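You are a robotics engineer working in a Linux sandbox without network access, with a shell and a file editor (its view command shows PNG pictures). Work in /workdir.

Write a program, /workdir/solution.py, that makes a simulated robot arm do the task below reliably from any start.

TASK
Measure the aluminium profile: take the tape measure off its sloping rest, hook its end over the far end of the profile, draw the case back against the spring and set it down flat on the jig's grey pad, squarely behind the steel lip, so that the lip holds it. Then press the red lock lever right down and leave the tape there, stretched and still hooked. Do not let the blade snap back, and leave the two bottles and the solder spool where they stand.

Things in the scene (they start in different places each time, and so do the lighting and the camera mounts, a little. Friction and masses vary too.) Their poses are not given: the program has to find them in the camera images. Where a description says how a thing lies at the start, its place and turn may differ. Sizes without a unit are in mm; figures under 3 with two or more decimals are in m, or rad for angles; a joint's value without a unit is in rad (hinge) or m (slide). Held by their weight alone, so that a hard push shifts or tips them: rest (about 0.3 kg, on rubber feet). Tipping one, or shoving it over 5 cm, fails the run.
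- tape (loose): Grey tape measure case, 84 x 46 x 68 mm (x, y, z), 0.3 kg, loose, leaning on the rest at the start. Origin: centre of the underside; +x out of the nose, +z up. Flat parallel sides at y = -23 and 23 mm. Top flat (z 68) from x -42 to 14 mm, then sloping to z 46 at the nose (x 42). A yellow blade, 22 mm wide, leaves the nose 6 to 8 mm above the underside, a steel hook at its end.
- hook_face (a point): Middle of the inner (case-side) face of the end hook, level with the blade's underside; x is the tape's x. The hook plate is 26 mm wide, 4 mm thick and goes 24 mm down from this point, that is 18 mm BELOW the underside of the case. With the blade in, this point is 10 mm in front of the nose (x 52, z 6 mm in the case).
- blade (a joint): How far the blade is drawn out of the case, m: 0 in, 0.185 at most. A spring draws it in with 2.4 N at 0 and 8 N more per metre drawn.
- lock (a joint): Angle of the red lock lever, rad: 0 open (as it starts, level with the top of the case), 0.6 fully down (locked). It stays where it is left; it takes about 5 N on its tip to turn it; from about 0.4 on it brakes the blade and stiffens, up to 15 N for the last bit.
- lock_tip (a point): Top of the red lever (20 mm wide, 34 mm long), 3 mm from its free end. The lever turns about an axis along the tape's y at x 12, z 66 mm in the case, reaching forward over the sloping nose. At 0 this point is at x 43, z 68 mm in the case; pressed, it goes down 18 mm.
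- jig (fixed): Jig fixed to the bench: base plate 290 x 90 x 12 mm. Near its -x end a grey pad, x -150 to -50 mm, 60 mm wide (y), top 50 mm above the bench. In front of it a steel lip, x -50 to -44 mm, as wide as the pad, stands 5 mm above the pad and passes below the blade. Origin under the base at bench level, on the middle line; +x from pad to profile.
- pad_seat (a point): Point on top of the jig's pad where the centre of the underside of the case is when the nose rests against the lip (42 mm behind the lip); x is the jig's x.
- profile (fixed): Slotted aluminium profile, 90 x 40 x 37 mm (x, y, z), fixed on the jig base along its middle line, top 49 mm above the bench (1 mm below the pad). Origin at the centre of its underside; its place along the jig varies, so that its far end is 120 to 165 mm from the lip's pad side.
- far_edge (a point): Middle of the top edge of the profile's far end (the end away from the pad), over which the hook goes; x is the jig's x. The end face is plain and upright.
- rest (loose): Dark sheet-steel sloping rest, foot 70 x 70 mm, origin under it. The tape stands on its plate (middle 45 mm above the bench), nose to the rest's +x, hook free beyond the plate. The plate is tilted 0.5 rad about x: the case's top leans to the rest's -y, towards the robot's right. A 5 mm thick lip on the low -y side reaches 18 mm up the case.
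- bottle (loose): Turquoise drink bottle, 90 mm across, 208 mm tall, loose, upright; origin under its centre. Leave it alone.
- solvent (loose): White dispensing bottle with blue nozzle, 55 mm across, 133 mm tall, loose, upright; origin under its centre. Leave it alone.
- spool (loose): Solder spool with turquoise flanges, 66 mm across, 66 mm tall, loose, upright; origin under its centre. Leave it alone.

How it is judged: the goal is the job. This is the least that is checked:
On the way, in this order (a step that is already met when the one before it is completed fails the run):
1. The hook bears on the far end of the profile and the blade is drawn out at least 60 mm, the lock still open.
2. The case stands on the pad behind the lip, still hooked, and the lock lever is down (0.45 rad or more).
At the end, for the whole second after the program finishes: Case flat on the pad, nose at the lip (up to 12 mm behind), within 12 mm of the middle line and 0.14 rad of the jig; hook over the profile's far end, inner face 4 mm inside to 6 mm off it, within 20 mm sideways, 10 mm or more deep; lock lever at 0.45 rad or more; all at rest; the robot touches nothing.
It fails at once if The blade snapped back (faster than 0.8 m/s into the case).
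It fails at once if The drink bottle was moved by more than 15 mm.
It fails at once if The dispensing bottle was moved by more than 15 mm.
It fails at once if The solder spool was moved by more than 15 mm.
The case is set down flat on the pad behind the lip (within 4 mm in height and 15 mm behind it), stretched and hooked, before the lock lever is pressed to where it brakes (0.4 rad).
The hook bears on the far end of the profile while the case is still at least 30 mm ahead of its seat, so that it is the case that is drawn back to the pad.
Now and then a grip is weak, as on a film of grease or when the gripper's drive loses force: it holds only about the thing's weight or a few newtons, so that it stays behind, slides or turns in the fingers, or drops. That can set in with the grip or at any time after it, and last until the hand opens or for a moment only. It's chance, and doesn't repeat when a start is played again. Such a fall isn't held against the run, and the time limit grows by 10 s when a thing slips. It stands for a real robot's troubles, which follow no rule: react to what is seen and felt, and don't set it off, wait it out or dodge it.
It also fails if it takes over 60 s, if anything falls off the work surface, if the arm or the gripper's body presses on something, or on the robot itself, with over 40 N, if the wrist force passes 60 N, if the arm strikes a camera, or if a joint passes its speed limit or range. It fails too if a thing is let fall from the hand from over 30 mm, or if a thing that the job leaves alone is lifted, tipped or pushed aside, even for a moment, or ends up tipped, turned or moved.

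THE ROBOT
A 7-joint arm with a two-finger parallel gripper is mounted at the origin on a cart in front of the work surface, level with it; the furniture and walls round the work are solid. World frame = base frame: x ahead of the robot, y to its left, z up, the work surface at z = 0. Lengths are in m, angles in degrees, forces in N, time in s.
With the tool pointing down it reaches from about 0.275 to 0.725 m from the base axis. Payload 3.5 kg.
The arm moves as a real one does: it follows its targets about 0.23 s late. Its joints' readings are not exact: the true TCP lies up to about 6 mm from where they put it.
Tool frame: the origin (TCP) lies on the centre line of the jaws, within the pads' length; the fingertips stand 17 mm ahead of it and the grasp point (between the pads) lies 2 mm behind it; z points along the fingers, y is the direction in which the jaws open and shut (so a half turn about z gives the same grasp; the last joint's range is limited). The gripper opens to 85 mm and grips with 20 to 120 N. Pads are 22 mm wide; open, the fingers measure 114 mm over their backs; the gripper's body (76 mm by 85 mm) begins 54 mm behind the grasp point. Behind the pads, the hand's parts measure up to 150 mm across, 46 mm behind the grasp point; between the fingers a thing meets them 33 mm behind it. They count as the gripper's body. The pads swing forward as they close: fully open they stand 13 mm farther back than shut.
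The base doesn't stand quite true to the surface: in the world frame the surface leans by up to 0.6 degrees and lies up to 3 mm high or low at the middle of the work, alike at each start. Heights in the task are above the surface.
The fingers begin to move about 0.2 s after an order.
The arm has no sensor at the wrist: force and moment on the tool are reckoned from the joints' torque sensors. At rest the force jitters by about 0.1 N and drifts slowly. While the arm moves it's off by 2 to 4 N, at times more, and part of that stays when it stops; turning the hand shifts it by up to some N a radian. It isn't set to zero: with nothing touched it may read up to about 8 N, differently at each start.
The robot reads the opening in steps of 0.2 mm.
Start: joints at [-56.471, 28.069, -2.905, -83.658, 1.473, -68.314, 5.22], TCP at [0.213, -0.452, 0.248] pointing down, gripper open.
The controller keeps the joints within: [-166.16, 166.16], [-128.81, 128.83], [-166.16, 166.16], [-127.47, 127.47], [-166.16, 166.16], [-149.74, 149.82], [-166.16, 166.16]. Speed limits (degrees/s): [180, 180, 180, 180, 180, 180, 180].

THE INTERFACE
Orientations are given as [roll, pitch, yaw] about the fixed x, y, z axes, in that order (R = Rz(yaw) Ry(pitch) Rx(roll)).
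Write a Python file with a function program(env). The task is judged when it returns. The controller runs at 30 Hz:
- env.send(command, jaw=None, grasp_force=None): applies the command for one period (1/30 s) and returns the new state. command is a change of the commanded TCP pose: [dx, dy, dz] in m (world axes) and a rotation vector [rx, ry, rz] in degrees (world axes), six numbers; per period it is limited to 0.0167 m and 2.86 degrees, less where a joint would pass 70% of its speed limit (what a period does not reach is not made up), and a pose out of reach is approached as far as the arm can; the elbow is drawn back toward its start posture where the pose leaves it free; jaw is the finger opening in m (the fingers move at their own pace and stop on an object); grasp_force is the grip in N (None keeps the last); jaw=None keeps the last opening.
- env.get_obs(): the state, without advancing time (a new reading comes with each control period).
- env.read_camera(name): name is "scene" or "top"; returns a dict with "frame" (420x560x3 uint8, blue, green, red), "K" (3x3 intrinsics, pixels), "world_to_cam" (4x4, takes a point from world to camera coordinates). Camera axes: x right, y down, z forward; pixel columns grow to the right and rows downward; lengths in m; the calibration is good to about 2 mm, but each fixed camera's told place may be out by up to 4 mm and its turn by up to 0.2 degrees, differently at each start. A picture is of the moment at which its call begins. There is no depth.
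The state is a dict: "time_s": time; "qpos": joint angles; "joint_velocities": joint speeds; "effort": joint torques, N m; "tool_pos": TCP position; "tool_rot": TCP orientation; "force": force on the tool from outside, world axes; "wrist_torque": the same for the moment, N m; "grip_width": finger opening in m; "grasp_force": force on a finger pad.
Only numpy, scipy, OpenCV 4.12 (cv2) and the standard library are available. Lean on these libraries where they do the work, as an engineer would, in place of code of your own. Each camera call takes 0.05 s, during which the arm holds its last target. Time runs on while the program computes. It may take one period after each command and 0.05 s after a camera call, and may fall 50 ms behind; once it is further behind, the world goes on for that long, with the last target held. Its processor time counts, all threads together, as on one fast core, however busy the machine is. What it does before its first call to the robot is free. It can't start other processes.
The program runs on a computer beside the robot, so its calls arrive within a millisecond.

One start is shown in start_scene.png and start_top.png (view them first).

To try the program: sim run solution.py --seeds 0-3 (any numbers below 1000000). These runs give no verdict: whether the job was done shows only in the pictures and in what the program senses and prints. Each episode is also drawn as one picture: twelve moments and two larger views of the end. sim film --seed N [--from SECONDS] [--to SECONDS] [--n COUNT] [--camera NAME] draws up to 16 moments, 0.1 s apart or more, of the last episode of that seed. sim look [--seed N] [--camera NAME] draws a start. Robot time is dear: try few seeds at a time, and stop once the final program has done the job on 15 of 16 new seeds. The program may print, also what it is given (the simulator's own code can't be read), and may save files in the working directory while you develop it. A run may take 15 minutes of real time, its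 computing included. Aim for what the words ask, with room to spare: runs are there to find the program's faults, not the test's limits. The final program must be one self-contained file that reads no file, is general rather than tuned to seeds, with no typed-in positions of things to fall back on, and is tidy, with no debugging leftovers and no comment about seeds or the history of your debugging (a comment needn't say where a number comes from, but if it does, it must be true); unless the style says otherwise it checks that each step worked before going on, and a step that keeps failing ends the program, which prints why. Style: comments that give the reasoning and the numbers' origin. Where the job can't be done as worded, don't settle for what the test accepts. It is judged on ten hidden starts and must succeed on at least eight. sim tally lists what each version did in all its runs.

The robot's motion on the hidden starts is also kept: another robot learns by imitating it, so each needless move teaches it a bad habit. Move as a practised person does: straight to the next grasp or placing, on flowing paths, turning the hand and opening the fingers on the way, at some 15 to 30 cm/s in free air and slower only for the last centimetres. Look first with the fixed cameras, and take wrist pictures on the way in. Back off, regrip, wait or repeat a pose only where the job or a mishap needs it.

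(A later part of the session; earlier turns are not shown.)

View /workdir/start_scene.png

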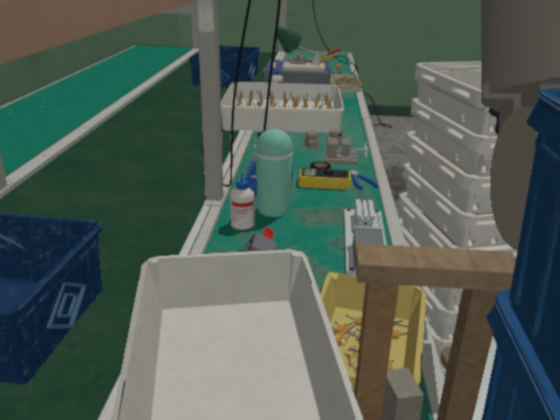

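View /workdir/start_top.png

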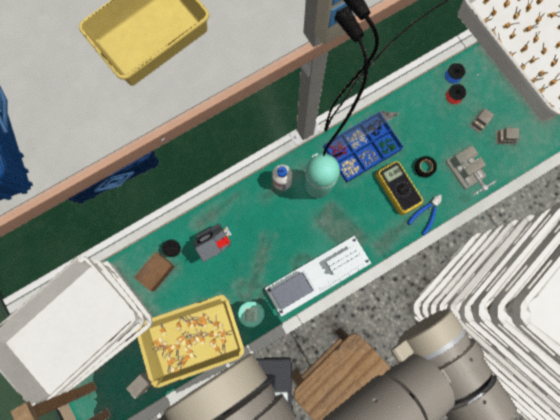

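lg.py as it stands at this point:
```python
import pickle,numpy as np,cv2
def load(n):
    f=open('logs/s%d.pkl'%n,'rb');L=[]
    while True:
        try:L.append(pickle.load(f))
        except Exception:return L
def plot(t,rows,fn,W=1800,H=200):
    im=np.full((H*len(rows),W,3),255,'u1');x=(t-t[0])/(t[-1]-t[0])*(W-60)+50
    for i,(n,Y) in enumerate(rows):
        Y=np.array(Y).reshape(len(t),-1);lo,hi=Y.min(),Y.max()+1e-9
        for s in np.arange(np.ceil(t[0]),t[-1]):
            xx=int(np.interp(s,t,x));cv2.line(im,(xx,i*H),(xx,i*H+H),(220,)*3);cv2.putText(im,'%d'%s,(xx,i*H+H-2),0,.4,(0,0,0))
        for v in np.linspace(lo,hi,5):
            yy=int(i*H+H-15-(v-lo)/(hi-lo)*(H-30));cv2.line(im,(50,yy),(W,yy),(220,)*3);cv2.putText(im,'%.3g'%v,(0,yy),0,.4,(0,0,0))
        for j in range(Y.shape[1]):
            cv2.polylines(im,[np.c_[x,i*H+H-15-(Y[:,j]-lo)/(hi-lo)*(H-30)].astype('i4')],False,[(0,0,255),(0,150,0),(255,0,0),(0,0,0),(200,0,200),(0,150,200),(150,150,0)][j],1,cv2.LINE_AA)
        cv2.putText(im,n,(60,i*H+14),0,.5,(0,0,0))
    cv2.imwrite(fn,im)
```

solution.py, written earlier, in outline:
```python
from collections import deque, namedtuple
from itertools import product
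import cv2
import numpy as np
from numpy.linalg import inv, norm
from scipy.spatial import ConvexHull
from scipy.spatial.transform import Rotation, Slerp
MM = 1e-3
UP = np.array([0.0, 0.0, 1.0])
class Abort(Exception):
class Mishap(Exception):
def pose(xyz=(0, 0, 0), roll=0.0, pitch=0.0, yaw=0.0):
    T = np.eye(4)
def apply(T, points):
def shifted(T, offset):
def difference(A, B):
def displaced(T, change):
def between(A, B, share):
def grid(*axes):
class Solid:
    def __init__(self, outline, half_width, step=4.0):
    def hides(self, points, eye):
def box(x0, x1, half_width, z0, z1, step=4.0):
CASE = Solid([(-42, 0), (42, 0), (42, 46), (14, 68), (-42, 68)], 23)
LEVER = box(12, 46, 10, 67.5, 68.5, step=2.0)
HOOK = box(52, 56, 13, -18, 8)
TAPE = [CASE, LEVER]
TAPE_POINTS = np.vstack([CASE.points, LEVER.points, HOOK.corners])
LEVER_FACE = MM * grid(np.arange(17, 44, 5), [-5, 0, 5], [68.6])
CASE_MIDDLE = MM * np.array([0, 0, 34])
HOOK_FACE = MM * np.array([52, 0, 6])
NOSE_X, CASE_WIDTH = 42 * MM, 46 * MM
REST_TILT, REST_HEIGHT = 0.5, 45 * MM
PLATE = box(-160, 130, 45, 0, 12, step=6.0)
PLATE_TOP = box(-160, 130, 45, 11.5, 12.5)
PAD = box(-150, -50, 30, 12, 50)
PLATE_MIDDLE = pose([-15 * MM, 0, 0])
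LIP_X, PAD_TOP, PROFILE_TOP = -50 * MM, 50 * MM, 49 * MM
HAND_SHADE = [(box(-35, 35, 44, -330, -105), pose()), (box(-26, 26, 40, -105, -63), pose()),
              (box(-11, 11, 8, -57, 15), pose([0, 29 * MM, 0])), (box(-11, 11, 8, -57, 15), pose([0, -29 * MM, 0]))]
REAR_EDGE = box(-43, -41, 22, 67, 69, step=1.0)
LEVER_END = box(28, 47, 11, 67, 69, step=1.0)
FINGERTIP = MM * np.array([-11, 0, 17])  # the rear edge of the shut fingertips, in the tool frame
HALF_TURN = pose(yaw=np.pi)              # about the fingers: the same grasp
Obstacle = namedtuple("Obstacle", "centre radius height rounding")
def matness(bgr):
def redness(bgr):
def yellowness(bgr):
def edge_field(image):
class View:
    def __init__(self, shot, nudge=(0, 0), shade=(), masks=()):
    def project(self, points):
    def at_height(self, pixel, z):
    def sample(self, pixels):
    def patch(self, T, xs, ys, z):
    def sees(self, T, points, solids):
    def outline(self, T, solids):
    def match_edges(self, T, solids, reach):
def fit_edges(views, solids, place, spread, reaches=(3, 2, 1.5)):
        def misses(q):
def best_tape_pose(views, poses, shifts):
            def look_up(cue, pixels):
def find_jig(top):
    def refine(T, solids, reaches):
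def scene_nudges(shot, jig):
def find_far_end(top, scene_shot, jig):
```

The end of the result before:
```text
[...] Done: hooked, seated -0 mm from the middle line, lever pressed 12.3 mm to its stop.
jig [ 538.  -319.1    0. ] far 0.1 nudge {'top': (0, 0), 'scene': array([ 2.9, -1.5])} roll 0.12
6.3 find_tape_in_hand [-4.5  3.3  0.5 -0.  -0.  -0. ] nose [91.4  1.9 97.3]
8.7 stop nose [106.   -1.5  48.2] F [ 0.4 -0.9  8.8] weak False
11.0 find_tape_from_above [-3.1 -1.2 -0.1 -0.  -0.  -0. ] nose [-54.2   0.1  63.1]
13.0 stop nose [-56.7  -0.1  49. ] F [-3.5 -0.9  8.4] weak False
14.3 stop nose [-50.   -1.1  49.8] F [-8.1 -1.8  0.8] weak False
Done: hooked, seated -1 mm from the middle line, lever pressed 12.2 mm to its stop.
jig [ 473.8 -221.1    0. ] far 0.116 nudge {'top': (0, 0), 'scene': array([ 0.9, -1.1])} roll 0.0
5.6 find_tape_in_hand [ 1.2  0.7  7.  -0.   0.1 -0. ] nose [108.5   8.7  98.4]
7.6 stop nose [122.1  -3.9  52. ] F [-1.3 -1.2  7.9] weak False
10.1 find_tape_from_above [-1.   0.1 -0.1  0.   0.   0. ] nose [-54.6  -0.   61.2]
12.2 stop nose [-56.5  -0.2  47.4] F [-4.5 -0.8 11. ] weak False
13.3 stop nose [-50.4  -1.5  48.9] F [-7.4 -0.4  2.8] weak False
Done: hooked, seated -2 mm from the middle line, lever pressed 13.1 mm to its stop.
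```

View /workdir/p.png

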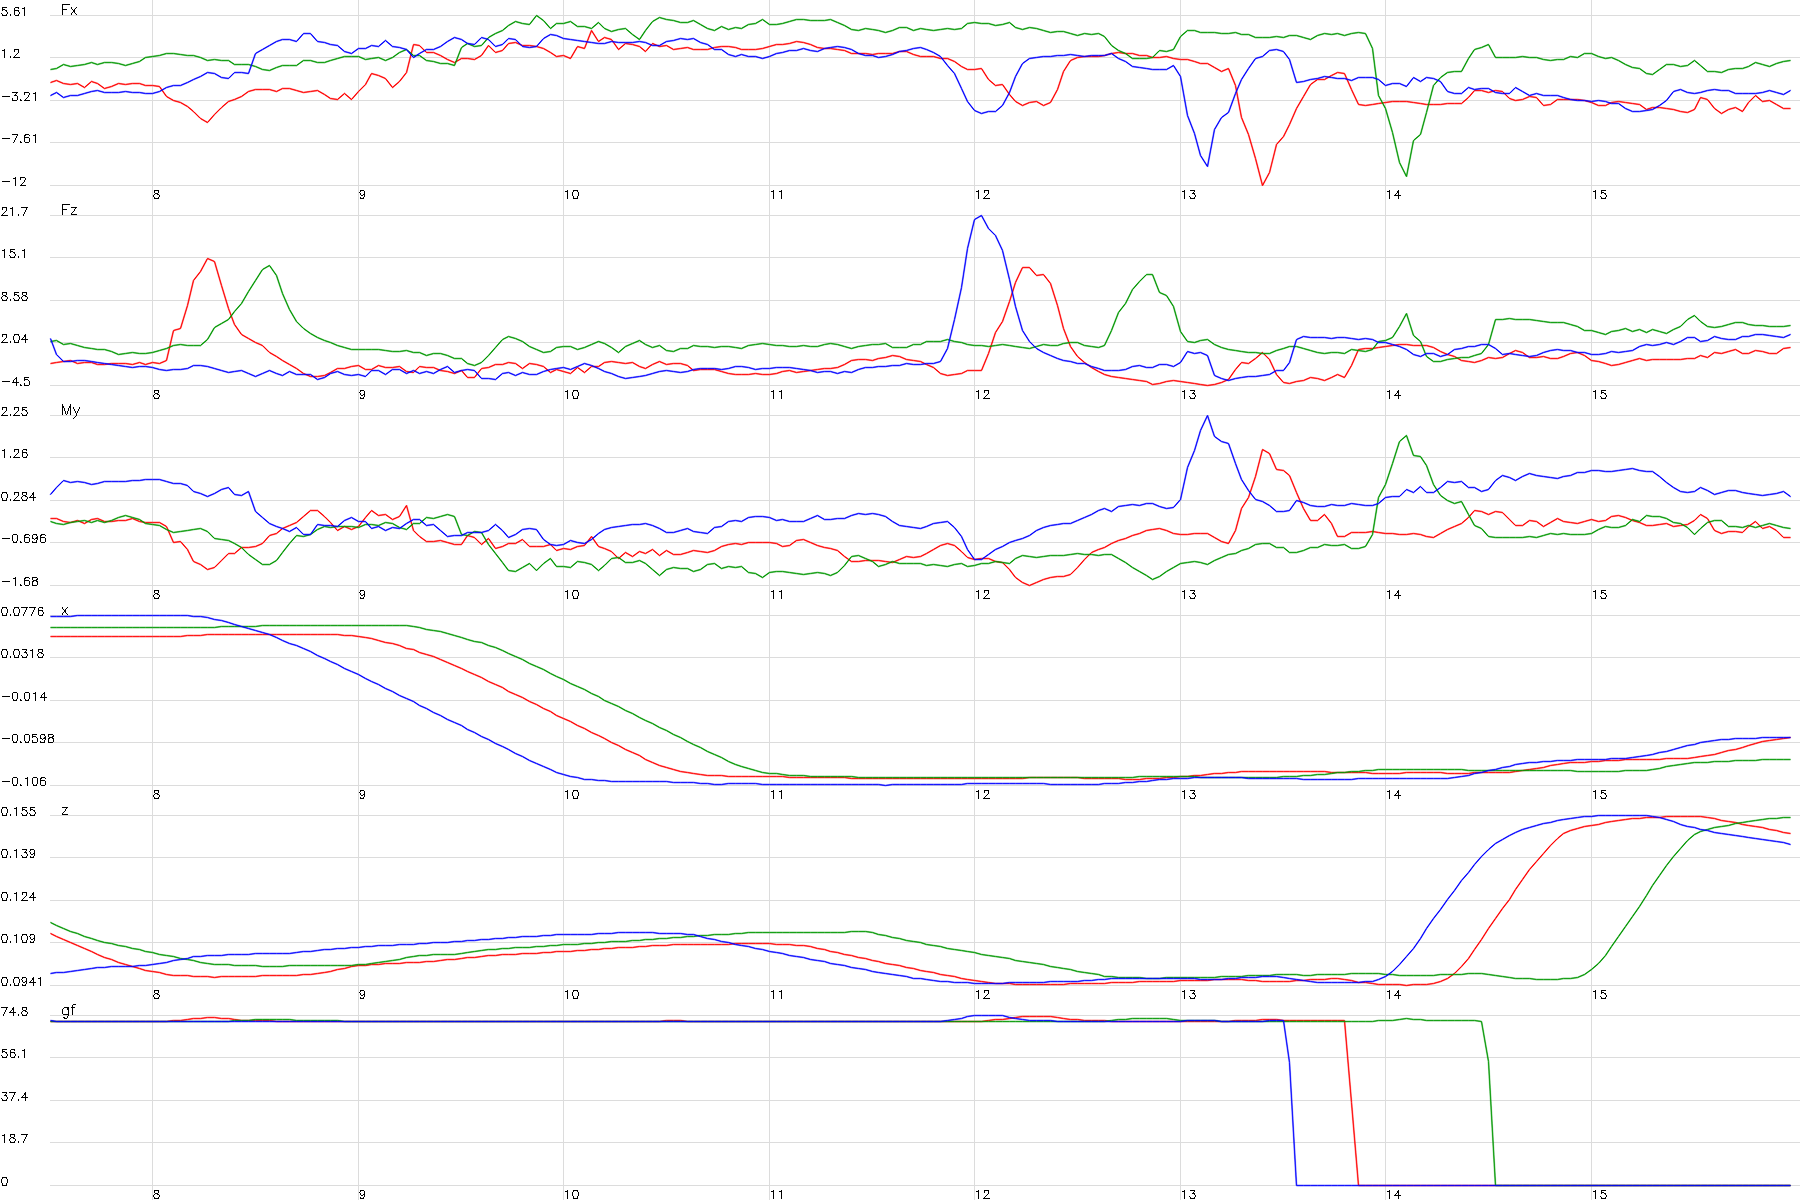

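```bash
cd /workdir && cp arch/16/s105.pkl logs/s3105.pkl; python3 - <<'E'
from lg import *
import solution as S
np.set_printoptions(suppress=True,linewidth=220,precision=1)
R=[]
for n in (2105,1105,3105,105):
    A=load(n); C=[l for l in A if l[0]!='cmd']; top=S.View(C[0][2]); jig=S.find_jig(top); fe,nu=S.find_far_end(top,C[1][2],jig)
    o=C[2][1]; H=S.pose(o['tool_pos'],*np.radians(o['tool_rot'])); sh=[(so,H@T) for so,T in S.HAND_SHADE]
    V=[S.View(C[2][2],nu,sh,[S.REAR_EDGE,S.LEVER_END]),S.View(C[3][2],(0,0),sh,[S.REAR_EDGE])]
    E=H@S.inv(S.side_grip(S.LEAN)); T=S.find_tape_in_hand(V,E)
    ps=[]
    for p0 in (-.06,0,.06):
        T0=S.turned(T,p0); T2=S.fit_edges(V,S.TAPE,lambda p:S.turned(S.shifted(T0,p[:3]),p[3]),[.004]*3+[.2],(2,1.5,1.5))[0]
        ps.append(S.difference(np.eye(4),S.inv(E)@T2)[4]*100)
    print(n,'pitch err x100 (+ nose down)',np.array(ps))
    L=[l[1] for l in A if l[0]=='cmd']; g=lambda k:np.array([o[k] for o in L]); gf=g('grasp_force');t=g('time_s')
    print('  gf',[(round(float(t[i]),1),round(float(gf[i]),1)) for i in range(1,len(t)) if abs(gf[i]-gf[i-1])>.7 and t[i]<15])
    row=[]
    for v,k in ((V[0],0),(V[1],1)):
        c=v.project(S.apply(T,S.CASE_MIDDLE)); row.append(cv2.resize(cv2.getRectSubPix((v.image*1.5).clip(0,255).astype('u1'),(60,60),tuple(c)),None,fx=7.5,fy=7.5,interpolation=cv2.INTER_CUBIC))
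    v=S.View(C[4][2]); o=C[4][1]; c=v.project(np.array(o['tool_pos'])+S.MM*30*jig[:3,0]); row.append(cv2.resize(cv2.getRectSubPix(v.image.astype('u1'),(60,60),tuple(c)),None,fx=7.5,fy=7.5,interpolation=cv2.INTER_CUBIC))
    R.append(np.vstack(row))
cv2.imwrite('p.png',np.hstack(R))
print('weak events')
import glob
for f in ('arch/13/s115.pkl','arch/15/s114.pkl','arch/16/s105.pkl'):
    import shutil; shutil.copy(f,'logs/s9.pkl'.replace('s9','s9999')); L=[l[1] for l in load(9999) if l[0]=='cmd']; gf=np.array([o['grasp_force'] for o in L]);t=np.array([o['time_s'] for o in L])
    for k in np.flatnonzero((abs(np.diff(gf))>1.5)&(gf[:-1]>60)&(gf[1:]>1)&(t[1:]<14)): print(f,round(t[k],1),gf[k-1:k+9])
E
```

View /workdir/p.png

```text
2105 pitch err x100 (+ nose down) [-3.4 -2.6 -1.8]
  gf [(4.2, 1.6), (4.3, 71.5), (4.3, 72.7), (12.8, 73.6), (13.3, 0.0)]
1105 pitch err x100 (+ nose down) [-1.9 -2.5 -1. ]
  gf [(4.3, 1.6), (4.4, 71.8), (8.4, 73.0), (11.1, 73.3), (11.1, 75.2)]
3105 pitch err x100 (+ nose down) [3.5 3.9 4.4]
  gf [(4.3, 1.6), (4.4, 71.8), (4.7, 61.4), (4.8, 54.1), (4.8, 52.1), (6.0, 0.0), (6.8, 0.7), (6.9, 70.3), (11.0, 72.9)]
105 pitch err x100 (+ nose down) [-1.7 -1.7 -2.6]
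  gf [(4.1, 1.6), (4.2, 71.8), (12.1, 72.8), (13.8, 0.0)]
weak events
arch/13/s115.pkl 4.3 [ 8.9 71.6 73.9 72.9 72.7 72.8 72.9 72.8 72.8 72.9]
arch/13/s115.pkl 11.0 [72.2 72.1 37.9 77.  77.  77.  77.  77.  77.5 78.3]
arch/15/s114.pkl 4.2 [73.  73.  23.9 16.1 13.6 12.1 12.1 11.3  9.2  8. ]
arch/15/s114.pkl 6.9 [73.5 73.5 62.4 77.5 77.5 77.5 77.5 77.5 77.5 77.5]
arch/15/s114.pkl 7.0 [73.5 62.4 77.5 77.5 77.5 77.5 77.5 77.5 77.5 77.5]
arch/16/s105.pkl 4.7 [72.1 72.1 61.4 54.1 52.1 51.6 51.4 51.3 51.1 51.2]
arch/16/s105.pkl 4.7 [72.1 61.4 54.1 52.1 51.6 51.4 51.3 51.1 51.2 51.2]
```

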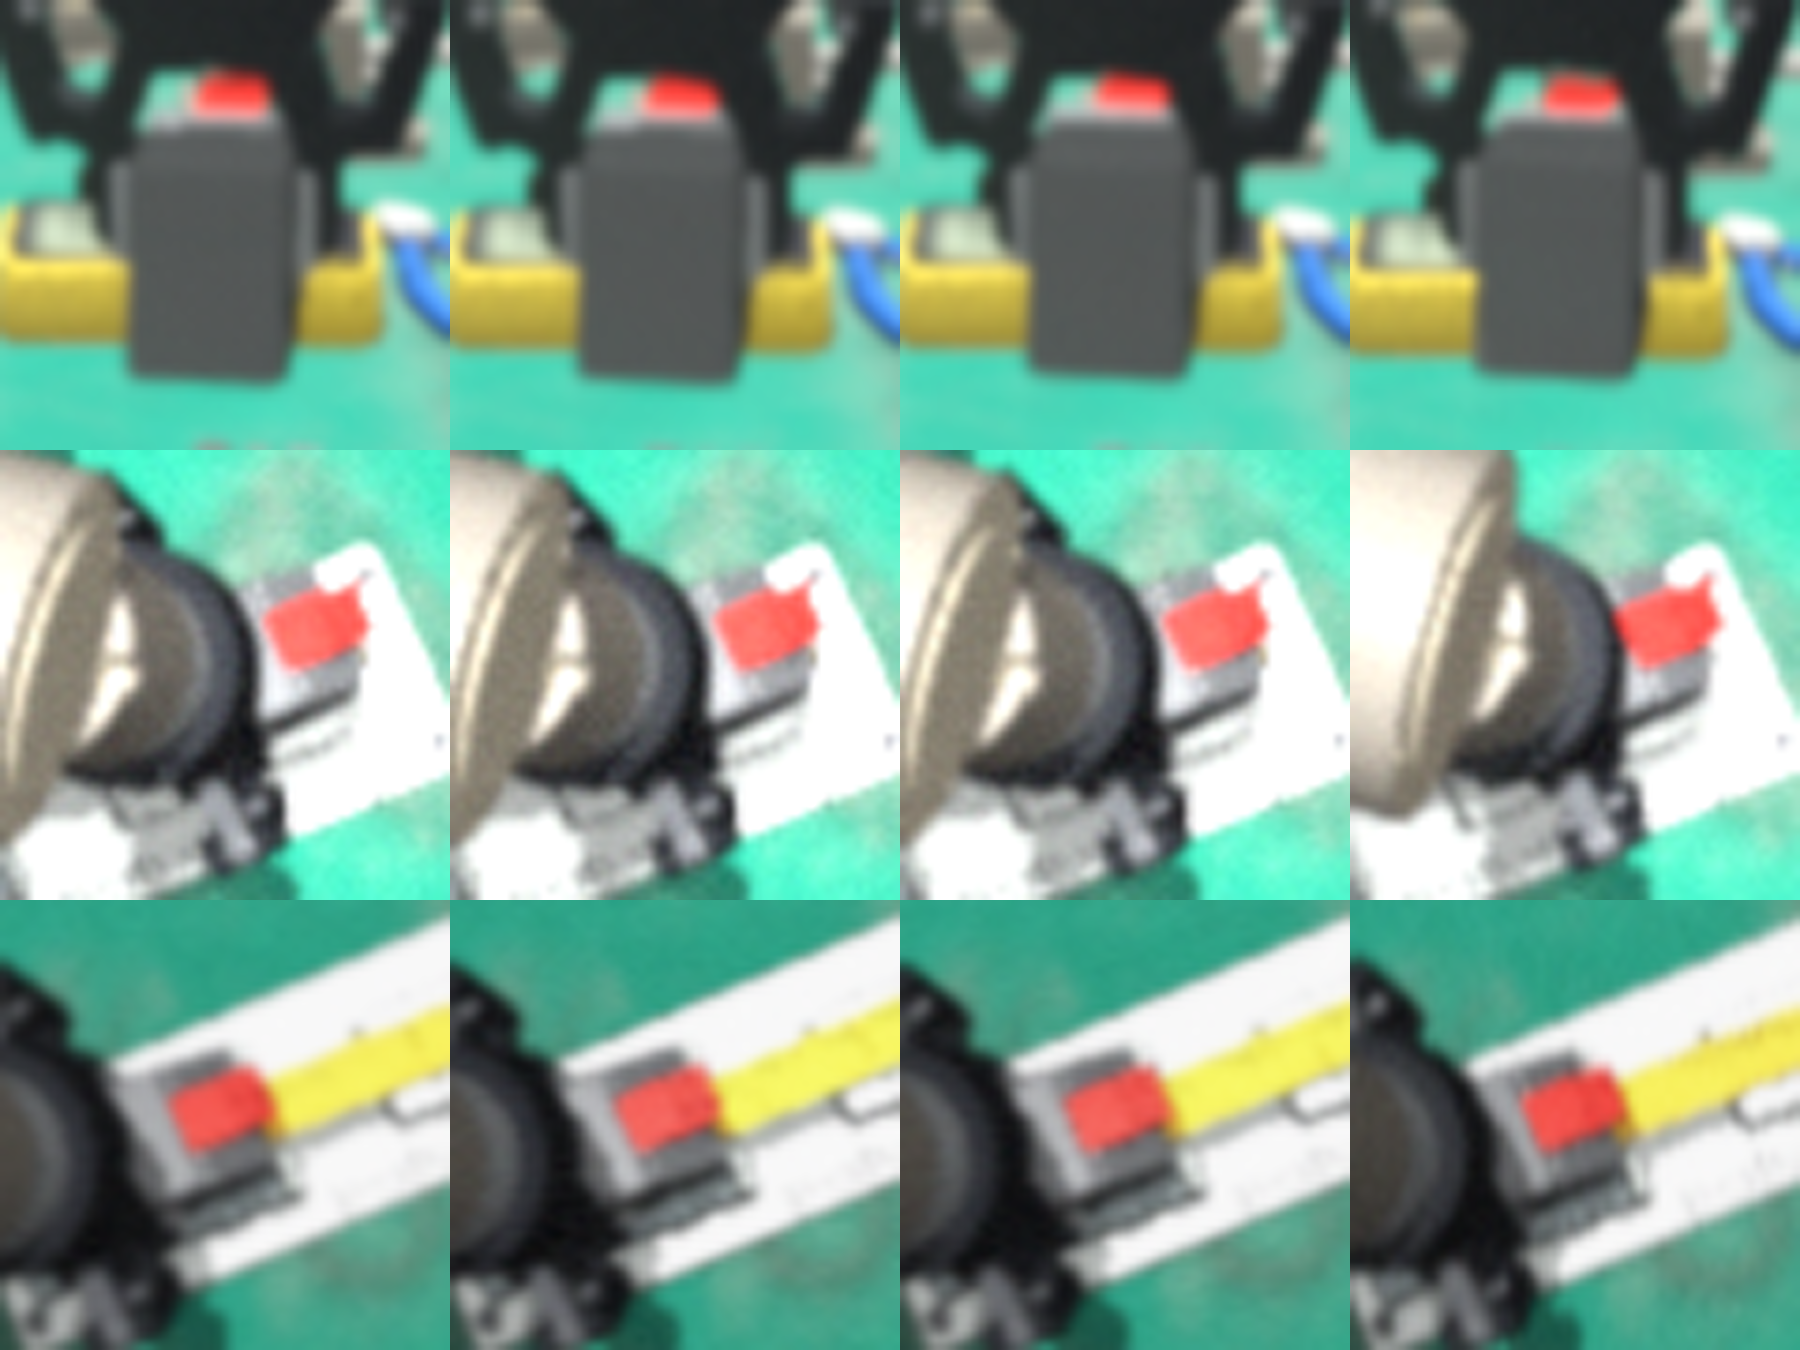

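```bash
cd /workdir && python3 - <<'E'
from lg import *
import solution as S
np.set_printoptions(suppress=True,linewidth=250,precision=1)
for n,wins in ((3105,[(10.7,11.5),(14.3,15.1),(17.7,18.5),(19.2,20.)]),(1105,[(8.1,8.9),(10.8,11.4),(14.7,15.5)]),(105,[(8.,8.8),(11.9,12.7)]),(2105,[(8.,8.8)])):
    A=load(n); jig=S.find_jig(S.View(A[0][2])); L=[l[1] for l in A if l[0]=='cmd']
    g=lambda k:np.array([o[k] for o in L]); t=g('time_s'); F=g('force')@jig[:3,:3];M=g('wrist_torque')@jig[:3,:3]; P=S.apply(S.inv(jig),g('tool_pos'))*1e3
    pit=np.array([np.arcsin((jig[:3,:3].T@S.pose((0,0,0),*np.radians(o['tool_rot']))[:3,2])[0]) for o in L])
    for a,b in wins:
        m=(t>a)&(t<b); k=np.argmax(m)
        print(n,a,'(z,x,Fx,Fy,Fz,10Mx,10My,gf,100lean)'); print(np.c_[P[m,2],P[m,0],F[m]-F[k],10*(M[m,:2]-M[k,:2]),g('grasp_force')[m],100*pit[m]].T)
E
```

```text
3105 10.7 (z,x,Fx,Fy,Fz,10Mx,10My,gf,100lean)
[[96.7 96.1 95.6 95.  94.6 94.4 94.2 93.7 93.  92.5 92.4 92.4 92.4 92.4 92.4 92.4 92.5 92.5 92.5 92.6 92.6 92.6 92.7 92.8]
 [52.9 52.9 52.9 52.9 52.9 53.2 53.4 53.4 53.3 53.2 53.3 53.5 53.8 53.9 53.9 54.  54.1 54.2 54.2 54.2 54.1 54.  54.  54.1]
 [ 0.   0.   0.2  0.1 -1.  -1.1 -0.8 -1.  -1.1 -3.6 -2.3 -3.  -3.2 -2.4 -1.5 -0.5 -0.2  0.2  0.3  0.2  0.4 -0.   0.1 -0.1]
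 [ 0.  -0.   0.5  0.8  0.3  0.3  0.4  0.6  0.8  0.4  0.1 -0.1  0.2  1.5  1.9  2.2  2.   2.   1.8  2.2  1.8  1.3  1.2  1.1]
 [ 0.   0.2 -0.2 -0.4  3.3  4.3  4.8  5.1  4.8 12.6 12.4 14.7 15.5 11.   8.1  5.1  3.7  2.5  1.7  0.6  0.3 -0.3 -0.3 -0.2]
 [ 0.  -0.2 -0.9 -1.2 -1.6 -1.1 -0.6 -0.6 -0.4 -1.2 -2.7 -1.2  0.4  2.1  2.3  2.   1.5  0.6  0.1 -1.9 -2.5 -2.3 -2.6 -1.9]
 [ 0.  -0.   0.8  1.  -1.9 -2.8 -2.7 -3.4 -2.2 -2.1 -2.4 -1.8 -1.4  0.1  0.5  0.4  0.2  0.6  0.6  1.   1.1  0.8  0.7  0.6]
 [71.  71.  71.  71.  71.5 71.6 71.7 71.8 71.9 72.9 72.6 73.  73.1 72.9 72.7 72.3 72.1 71.9 71.8 71.7 71.5 71.6 71.6 71.6]
 [30.3 30.3 30.3 30.3 30.3 30.4 30.4 30.4 30.4 30.4 30.4 30.5 30.5 30.6 30.6 30.6 30.6 30.7 30.6 30.6 30.6 30.6 30.5 30.6]]
3105 14.3 (z,x,Fx,Fy,Fz,10Mx,10My,gf,100lean)
[[ 97.4  97.1  96.8  96.4  96.1  95.8  95.5  95.2  94.9  94.7  94.4  94.4  94.3  94.1  94.   94.   94.   94.   94.1  94.1  94.1  94.2  94.2  94.2]
 [-99.  -98.9 -98.8 -98.7 -98.5 -98.3 -98.2 -98.1 -98.  -97.9 -97.8 -97.6 -97.6 -97.5 -97.4 -97.4 -97.4 -97.4 -97.5 -97.5 -97.7 -97.9 -98.3 -98.5]
 [  0.   -0.1  -0.3  -0.1   0.    0.2   0.2   0.2  -0.2  -0.1  -1.6  -2.   -1.5  -0.6  -1.2   0.2  -0.9  -0.7  -0.2   0.3   0.3   0.   -0.2  -0.3]
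 [  0.    0.    0.4   0.4   0.8   0.3   0.1   0.2  -0.1  -0.3  -1.3  -2.4  -3.3  -3.3  -2.2  -1.6  -1.7  -1.   -0.3  -0.2   0.    0.1   0.2   0.1]
 [  0.   -0.1  -0.2  -0.5  -0.4  -0.4  -0.6  -0.6  -0.4  -0.3   5.4   8.9  11.5  12.1  10.4   7.7   9.    6.8   4.1   2.4   1.1   0.1  -0.5  -1.5]
 [  0.    0.3  -0.2   0.5  -0.2   0.2   0.6   0.4   0.8   1.3   0.3  -1.   -2.5  -1.7   0.4   1.8   2.6   3.2   4.2   3.7   3.    2.5   2.    2. ]
 [  0.   -0.2   0.    0.8   0.9   0.8   1.3   1.4   0.7   0.3  -0.1  -1.   -3.4  -5.9  -3.9  -4.6  -3.5  -2.8  -1.8  -1.7  -1.1  -0.2   0.2   1.7]
 [ 72.   72.   72.   72.1  72.1  72.1  72.1  72.1  72.1  72.1  72.4  72.8  73.2  73.3  73.4  73.2  73.1  73.   72.9  72.6  72.5  72.4  72.3  72.2]
 [ 34.7  34.8  34.8  34.9  34.9  35.   35.   35.1  35.1  35.1  35.2  35.2  35.3  35.3  35.3  35.3  35.4  35.4  35.4  35.4  35.3  35.3  35.3  35.2]]
3105 17.7 (z,x,Fx,Fy,Fz,10Mx,10My,gf,100lean)
[[  96.1   96.    96.    95.9   95.9   95.8   95.6   95.3   94.8   94.3   93.9   93.7   93.6   93.5   93.4   93.4   93.4   93.5   93.5   93.5   93.5   93.5   93.5   93.6]
 [-102.5 -102.6 -102.6 -102.5 -102.5 -102.5 -102.5 -102.5 -102.5 -102.5 -102.4 -102.3 -102.1 -102.1 -102.1 -102.1 -102.1 -102.1 -102.1 -102.1 -102.3 -102.4 -102.6 -102.7]
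 [   0.    -0.    -0.2    0.    -0.3   -0.3   -0.2   -0.2   -0.    -0.    -0.2   -0.1   -3.3   -2.7   -1.8   -3.    -1.7   -0.9    0.6    1.5    1.2    0.7    0.3    0. ]
 [   0.    -0.1   -0.2   -0.1   -0.1   -0.1    0.1    0.2    0.2    0.    -0.9   -1.7   -3.2   -4.1   -3.2   -2.9   -2.8   -2.2   -1.3   -0.7   -0.2   -0.     0.1   -0.6]
 [   0.     0.2    0.5    0.6    0.7    0.7    0.7    0.8    0.2    0.7    6.9    8.4   16.2   17.4   14.6   15.5   14.9   11.9    7.7    5.     3.3    1.9    0.8   -0.3]
 [   0.    -0.1   -0.4   -0.6   -1.1   -1.5   -1.5   -1.2   -0.7   -1.1   -0.7   -2.1   -3.2   -3.4   -2.6   -1.9   -1.5   -0.9    0.3    1.6    2.1    2.8    2.1    1.9]
 [   0.    -0.5   -0.7   -0.7   -0.7   -0.8   -0.8   -0.6   -0.    -1.3   -2.5   -2.9   -2.9   -5.6   -5.4   -3.7   -5.3   -5.1   -4.7   -5.5   -3.6   -1.8   -0.5    0.7]
 [  72.2   72.2   72.2   72.2   72.2   72.2   72.2   72.2   72.2   72.2   72.8   72.8   73.9   74.    73.9   73.9   73.8   73.7   73.2   72.9   72.7   72.5   72.3   72.2]
 [  35.    35.    35.    35.    35.    35.    35.1   35.1   35.1   35.1   35.1   35.1   35.2   35.2   35.2   35.2   35.2   35.2   35.2   35.2   35.2   35.2   35.1   35.1]]
3105 19.2 (z,x,Fx,Fy,Fz,10Mx,10My,gf,100lean)
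[[ 95.6  95.7  95.6  95.5  95.5  95.6  95.6  95.7  95.8  95.8  95.8  95.7  95.8  95.9  96.   96.   96.   96.   96.   96.   96.   96.   95.9  95.8]
 [-94.5 -93.9 -93.5 -93.1 -92.7 -92.  -91.3 -90.6 -90.  -89.4 -88.9 -88.5 -87.9 -87.4 -87.1 -87.  -87.1 -87.1 -87.2 -87.4 -87.8 -88.2 -88.5 -88.8]
 [  0.   -0.2  -2.6  -2.3  -2.3  -2.1  -1.7  -1.5  -1.7  -3.3  -3.5  -3.7  -3.7  -9.4  -9.   -8.   -4.8  -3.5  -0.9  -0.5  -0.5  -0.6  -0.5  -1.1]
 [  0.    0.1   0.9   1.4   1.5   1.6   0.9   0.9   0.8   0.1  -0.2  -0.3  -0.6  -2.   -1.9  -1.5  -1.7  -1.4  -0.8  -0.4   0.3   0.4   1.    1.2]
 [  0.   -0.1  -0.1   0.2  -0.4   0.2   0.9   0.7   0.2   1.2   1.5   1.3   0.8   6.7   7.    7.2   5.6   4.    2.1   1.9   2.    2.4   1.9   2.5]
 [  0.   -0.    0.3  -1.   -0.2  -0.9  -0.4  -0.3  -0.1   0.6   0.8   1.4   2.5   0.8   1.4   1.1   0.6   0.3   0.6   1.3   1.9   3.    3.5   2.7]
 [  0.   -0.    5.3   5.    6.7   5.8   5.1   6.    6.    9.5   9.4  10.3  11.3  17.3  17.5  14.8   9.3   7.5   4.7   4.9   4.8   4.    4.8   3.7]
 [ 72.1  72.1  72.1  72.1  72.1  72.1  72.1  72.1  72.1  72.3  72.2  72.2  72.2  72.8  72.8  72.8  72.8  72.7  72.4  72.4  72.4  72.3  72.4  72.4]
 [ 35.1  35.1  35.1  35.   35.   35.   35.   35.1  35.1  35.1  35.   35.   35.   35.   35.   35.   35.1  35.1  35.1  35.1  35.1  35.1  35.1  35. ]]
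1105 8.1 (z,x,Fx,Fy,Fz,10Mx,10My,gf,100lean)
[[97.5 97.  96.5 96.  95.7 95.4 95.  94.4 93.9 93.8 93.7 93.4 93.1 93.  93.1 93.1 93.1 93.2 93.2 93.4 93.5 93.8 94.1 94.3]
 [52.6 52.6 52.6 52.6 52.8 53.  53.1 53.  52.9 53.  53.2 53.4 53.5 53.5 53.6 53.7 53.7 53.7 53.6 53.5 53.5 53.6 53.7 53.8]
 [ 0.   0.  -0.1 -1.2 -0.7 -0.7 -0.3 -0.2 -2.6 -2.  -2.9 -2.7 -2.6 -1.2 -0.8 -0.6  0.   0.5 -0.   0.1  0.5  0.3 -0.1 -0.4]
 [ 0.   0.2  0.4  0.3  0.3  0.9  0.3  0.6  0.2 -0.5 -0.6  0.9  2.3  2.7  2.9  2.8  2.2  1.7  1.7  1.3  1.2  1.1  1.6  1.7]
 [ 0.  -0.1 -0.1  2.4  2.7  3.3  3.6  4.1  9.4  8.9 11.5 11.7 11.1  6.3  4.4  2.3  1.   0.  -0.9 -1.7 -1.5 -1.7 -1.3 -0.9]
 [ 0.   0.1 -0.   0.1  0.1 -0.4  0.8  0.2 -0.2 -0.7  0.9  1.4  4.6  3.5  2.5  1.8  0.7 -0.2 -1.2 -1.  -0.7  0.  -1.1 -1.5]
 [ 0.   0.2  0.3 -0.5 -1.3 -1.5 -1.1 -1.2 -1.6 -1.8 -1.7 -2.  -2.  -1.9 -0.6 -0.2 -0.   1.7  1.9  2.9  3.5  3.3  2.1  1.3]
 [71.8 71.8 71.8 72.2 72.2 72.2 72.2 72.3 73.  73.1 73.1 73.2 73.1 73.  72.8 72.5 72.2 72.  72.  71.9 71.9 71.9 71.9 71.9]
 [30.3 30.3 30.3 30.3 30.4 30.4 30.4 30.4 30.4 30.4 30.5 30.5 30.5 30.6 30.6 30.6 30.6 30.6 30.5 30.5 30.5 30.5 30.6 30.6]]
1105 10.8 (z,x,Fx,Fy,Fz,10Mx,10My,gf,100lean)
[[104.4 104.5 104.6 104.7 104.8 104.9 105.3 105.1 104.9 104.6 104.8 105.  105.2 105.5 105.8 106.  106.1]
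 [-95.4 -97.1 -97.4 -97.5 -97.5 -97.6 -97.3 -98.  -98.1 -98.4 -98.3 -98.  -97.9 -97.9 -98.  -98.  -97.9]
 [  0.   -0.5   0.1  -0.2  -0.3  -1.   -1.8  -2.7  -0.1  -1.6  -1.2  -1.5  -2.9  -2.1  -2.3  -2.2  -2.4]
 [  0.    0.1   0.1   0.1   0.3  -0.3  -1.1  -0.8  -1.4   0.2  -0.1   0.1  -0.9  -0.8   0.2   0.2  -0.1]
 [  0.    0.3   0.6   0.7   0.6   2.9  10.5   1.5   2.3   0.4   1.    0.4   0.5   0.4   0.4   0.5   0.7]
 [  0.    0.9   0.2   0.1   0.2  -1.7  -2.4  -1.6  -1.7  -0.1  -0.9  -0.6  -1.5  -2.2  -1.3  -0.9  -0.4]
 [  0.   -1.6  -1.8  -2.   -1.5  -4.4 -14.7  -0.9  -2.8   0.7   0.6  -0.2   2.9   1.8   1.2   1.8   1.4]
 [ 72.2  72.2  72.2  72.2  72.2  72.3  73.3  75.2  75.2  75.2  75.2  75.2  75.2  75.2  75.2  75.2  75.2]
 [ 29.9  29.9  29.9  30.   30.   30.   30.2  30.1  30.2  30.2  30.2  30.3  30.3  30.3  30.3  30.3  30.3]]
1105 14.7 (z,x,Fx,Fy,Fz,10Mx,10My,gf,100lean)
[[  98.3   97.9   97.6   97.2   96.9   96.5   96.1   95.7   95.6   95.5   95.4   95.5   95.5   95.5   95.5   95.5   95.5   95.6   95.6   95.6   95.6   95.6   95.7   95.7]
 [-102.8 -102.7 -102.7 -102.7 -102.6 -102.6 -102.7 -102.7 -102.7 -102.6 -102.5 -102.5 -102.5 -102.5 -102.5 -102.5 -102.5 -102.5 -102.6 -102.6 -102.6 -102.6 -102.6 -102.7]
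 [   0.    -0.2   -0.4   -0.5   -0.4   -0.1    0.1    0.2   -1.2   -2.5   -3.1   -2.8   -2.9   -3.3   -3.2   -3.2   -2.8   -2.3   -1.9   -1.7   -1.8   -1.6   -1.2   -0.3]
 [   0.    -0.2   -0.1   -0.2   -0.8   -0.5   -0.4   -1.2   -2.    -2.5   -2.9   -2.4   -2.1   -1.9   -1.7   -1.5   -1.1   -0.3    0.     0.5    0.6    1.     1.7    2.1]
 [   0.     0.1    0.    -0.3   -0.1    0.3    0.7    6.6   10.    14.    18.1   14.9   15.6   16.1   15.1   14.6   12.1   10.3    8.8    7.5    6.7    5.9    4.4    2. ]
 [   0.     0.4    0.2    0.8    1.4    0.1   -0.5   -2.1   -4.4   -5.    -5.7   -4.9   -4.2   -4.    -3.4   -3.4   -2.6   -1.7   -0.3    0.1    0.4    1.     2.     2.3]
 [   0.    -0.6   -0.7   -0.5   -0.5   -1.8   -1.5   -4.5   -2.2   -1.3   -1.6   -0.6   -0.1   -0.     0.5    0.6    0.5   -0.    -0.1    0.    -0.3   -0.2   -0.4   -0.3]
 [  75.3   75.3   75.3   75.3   75.3   75.3   75.3   75.7   76.1   76.7   77.1   77.2   77.1   77.1   77.2   77.2   77.    76.8   76.6   76.5   76.3   76.2   76.1   75.7]
 [  35.1   35.1   35.1   35.1   35.1   35.1   35.1   35.1   35.2   35.2   35.2   35.2   35.2   35.2   35.2   35.2   35.2   35.2   35.2   35.2   35.2   35.2   35.2   35.2]]
105 8.0 (z,x,Fx,Fy,Fz,10Mx,10My,gf,100lean)
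[[ 98.3  97.8  97.5  97.5  97.3  97.1  97.   96.9  96.9  96.9  97.   97.1  97.1  97.1  97.2  97.3  97.3  97.4  97.4  97.5  97.6  97.7  97.8]
 [ 54.3  54.3  54.6  54.9  55.2  55.5  55.8  56.1  56.4  56.6  56.7  56.7  56.8  56.8  56.7  56.6  56.5  56.4  56.3  56.2  56.2  56.1  56.1]
 [  0.   -1.   -1.4  -1.7  -2.   -2.6  -3.3  -3.7  -2.8  -2.1  -1.6  -1.3  -0.9  -0.4  -0.3  -0.3  -0.3  -0.5  -0.2  -0.2  -0.4  -0.6  -0.4]
 [  0.   -0.3  -0.7  -0.1  -0.5  -0.7  -0.6   0.4   1.    1.4   1.9   1.8   1.9   2.3   2.4   2.5   2.8   2.8   2.6   2.4   2.2   2.1   1.8]
 [  0.    0.4   5.    5.4   9.   12.7  14.1  16.1  15.7  12.    8.4   5.9   4.5   3.8   3.2   2.7   1.6   1.    0.5  -0.2  -0.8  -1.6  -2.1]
 [  0.    0.3  -0.3   0.1   0.3  -0.    0.4   1.3   3.4   4.6   4.8   5.    4.2   2.9   2.2   0.7  -0.1  -0.5  -1.   -1.3  -1.7  -1.8  -1.5]
 [  0.   -1.1  -4.6  -4.5  -6.3  -9.   -9.8 -10.9 -10.5  -8.8  -7.1  -7.1  -5.9  -5.7  -5.5  -4.9  -3.1  -2.5  -1.5  -0.7   0.1   1.3   2.7]
 [ 71.8  71.9  72.3  72.3  72.7  73.1  73.3  73.6  73.6  73.4  73.1  72.8  72.5  72.4  72.4  72.3  72.2  72.1  72.   71.9  71.9  71.8  71.8]
 [ 26.3  26.3  26.3  26.4  26.5  26.5  26.6  26.7  26.7  26.8  26.8  26.8  26.9  26.8  26.8  26.8  26.7  26.7  26.7  26.6  26.6  26.5  26.5]]
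105 11.9 (z,x,Fx,Fy,Fz,10Mx,10My,gf,100lean)
[[ 96.7  96.3  95.8  95.4  95.   94.7  94.6  94.5  94.4  94.3  94.2  94.2  94.2  94.2  94.3  94.3  94.4  94.4  94.5  94.6  94.6  94.7  94.7  94.8]
 [-99.  -99.1 -99.1 -99.1 -99.  -99.  -98.8 -98.6 -98.4 -98.2 -98.  -98.  -98.  -98.  -98.  -97.9 -97.9 -97.9 -98.  -98.1 -98.2 -98.4 -98.6 -98.8]
 [  0.   -0.6  -0.5  -0.5  -0.5  -2.7  -1.7  -2.5  -3.7  -4.1  -4.4  -3.6  -4.2  -4.4  -3.5  -1.8   0.2   0.6   0.7   0.7   0.7   0.8   1.    1.2]
 [  0.    0.4   0.2   0.6   0.7  -0.3  -0.8  -1.   -1.6  -2.1  -1.9  -1.5  -1.4  -1.5  -0.8   0.3   1.2   1.3   1.1   1.    1.1   0.7   0.7   0.6]
 [  0.    0.4   0.6   0.7   0.4   6.    6.9   9.4  13.1  15.3  17.7  15.1  15.3  15.4  12.6   8.7   5.4   3.4   2.2   1.4   0.6   0.4  -0.3  -0.3]
 [  0.   -0.8  -0.4  -1.9  -2.   -1.6  -2.7  -2.6  -2.6  -2.6  -3.   -2.7  -2.2  -2.7  -2.1  -0.4   1.    1.4   1.8   1.   -0.6  -0.8  -0.7  -1.7]
 [  0.   -2.1  -2.7  -2.9  -2.3  -3.2  -3.3  -4.   -6.5  -7.4  -8.7  -8.8  -7.7  -7.2  -7.   -6.5  -6.9  -5.7  -3.8  -1.9  -0.7  -0.5   0.3   1.2]
 [ 72.1  72.1  72.1  72.1  72.1  72.8  72.9  73.   73.6  73.8  74.1  74.2  74.1  74.1  73.9  73.4  72.9  72.6  72.6  72.4  72.3  72.2  72.2  72.1]
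 [ 32.2  32.4  32.5  32.7  32.7  32.8  32.9  33.   33.   33.1  33.1  33.2  33.2  33.2  33.2  33.2  33.2  33.2  33.2  33.2  33.1  33.1  33.1  33. ]]
2105 8.0 (z,x,Fx,Fy,Fz,10Mx,10My,gf,100lean)
[[ 98.9  98.3  97.9  97.8  97.7  97.5  97.4  97.3  97.3  97.3  97.4  97.5  97.5  97.6  97.6  97.7  97.8  97.8  97.9  97.9  98.   98.2  98.5  98.8]
 [ 52.2  52.3  52.3  52.6  52.9  53.3  53.6  53.9  54.1  54.3  54.3  54.4  54.4  54.4  54.3  54.2  54.1  54.   53.9  53.8  53.8  53.8  53.9  54. ]
 [  0.   -0.9  -2.5  -1.5  -2.3  -3.1  -3.9  -4.5  -3.7  -2.6  -1.4  -1.3  -1.2  -0.9  -0.7  -0.9  -0.6  -0.7  -0.9  -0.8  -1.   -1.   -0.7  -0.3]
 [  0.    0.   -0.5  -0.4  -0.3  -0.7  -0.5   0.3   1.2   1.7   2.3   2.1   1.8   2.    2.1   2.    2.6   2.8   2.4   2.3   2.3   2.1   1.8   1.4]
 [  0.   -0.1   4.3   5.1   7.3  12.   13.9  15.2  15.2  10.8   7.2   5.    3.4   3.    2.3   1.8   0.7  -0.1  -0.7  -1.4  -1.9  -2.2  -2.2  -2.2]
 [  0.    0.4   0.7  -0.5   0.6   0.5   0.2   1.6   3.6   5.4   5.2   4.9   3.9   2.6   1.9   0.6  -0.7  -1.4  -1.8  -1.9  -2.1  -1.8  -1.   -0.3]
 [  0.   -1.2  -3.7  -4.6  -5.6  -8.6 -10.1 -10.7 -10.6  -8.8  -7.7  -7.4  -5.4  -5.5  -4.4  -4.2  -2.2  -1.2  -0.4   0.8   1.6   1.8   2.6   2.8]
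 [ 71.8  71.8  72.4  72.5  72.6  73.2  73.4  73.6  73.6  73.3  72.9  72.7  72.5  72.4  72.3  72.2  72.1  72.   71.9  71.9  71.8  71.8  71.8  71.8]
 [ 30.3  30.3  30.3  30.4  30.5  30.6  30.6  30.7  30.8  30.8  30.8  30.9  30.9  30.9  30.8  30.8  30.7  30.7  30.7  30.7  30.6  30.6  30.6  30.5]]
```

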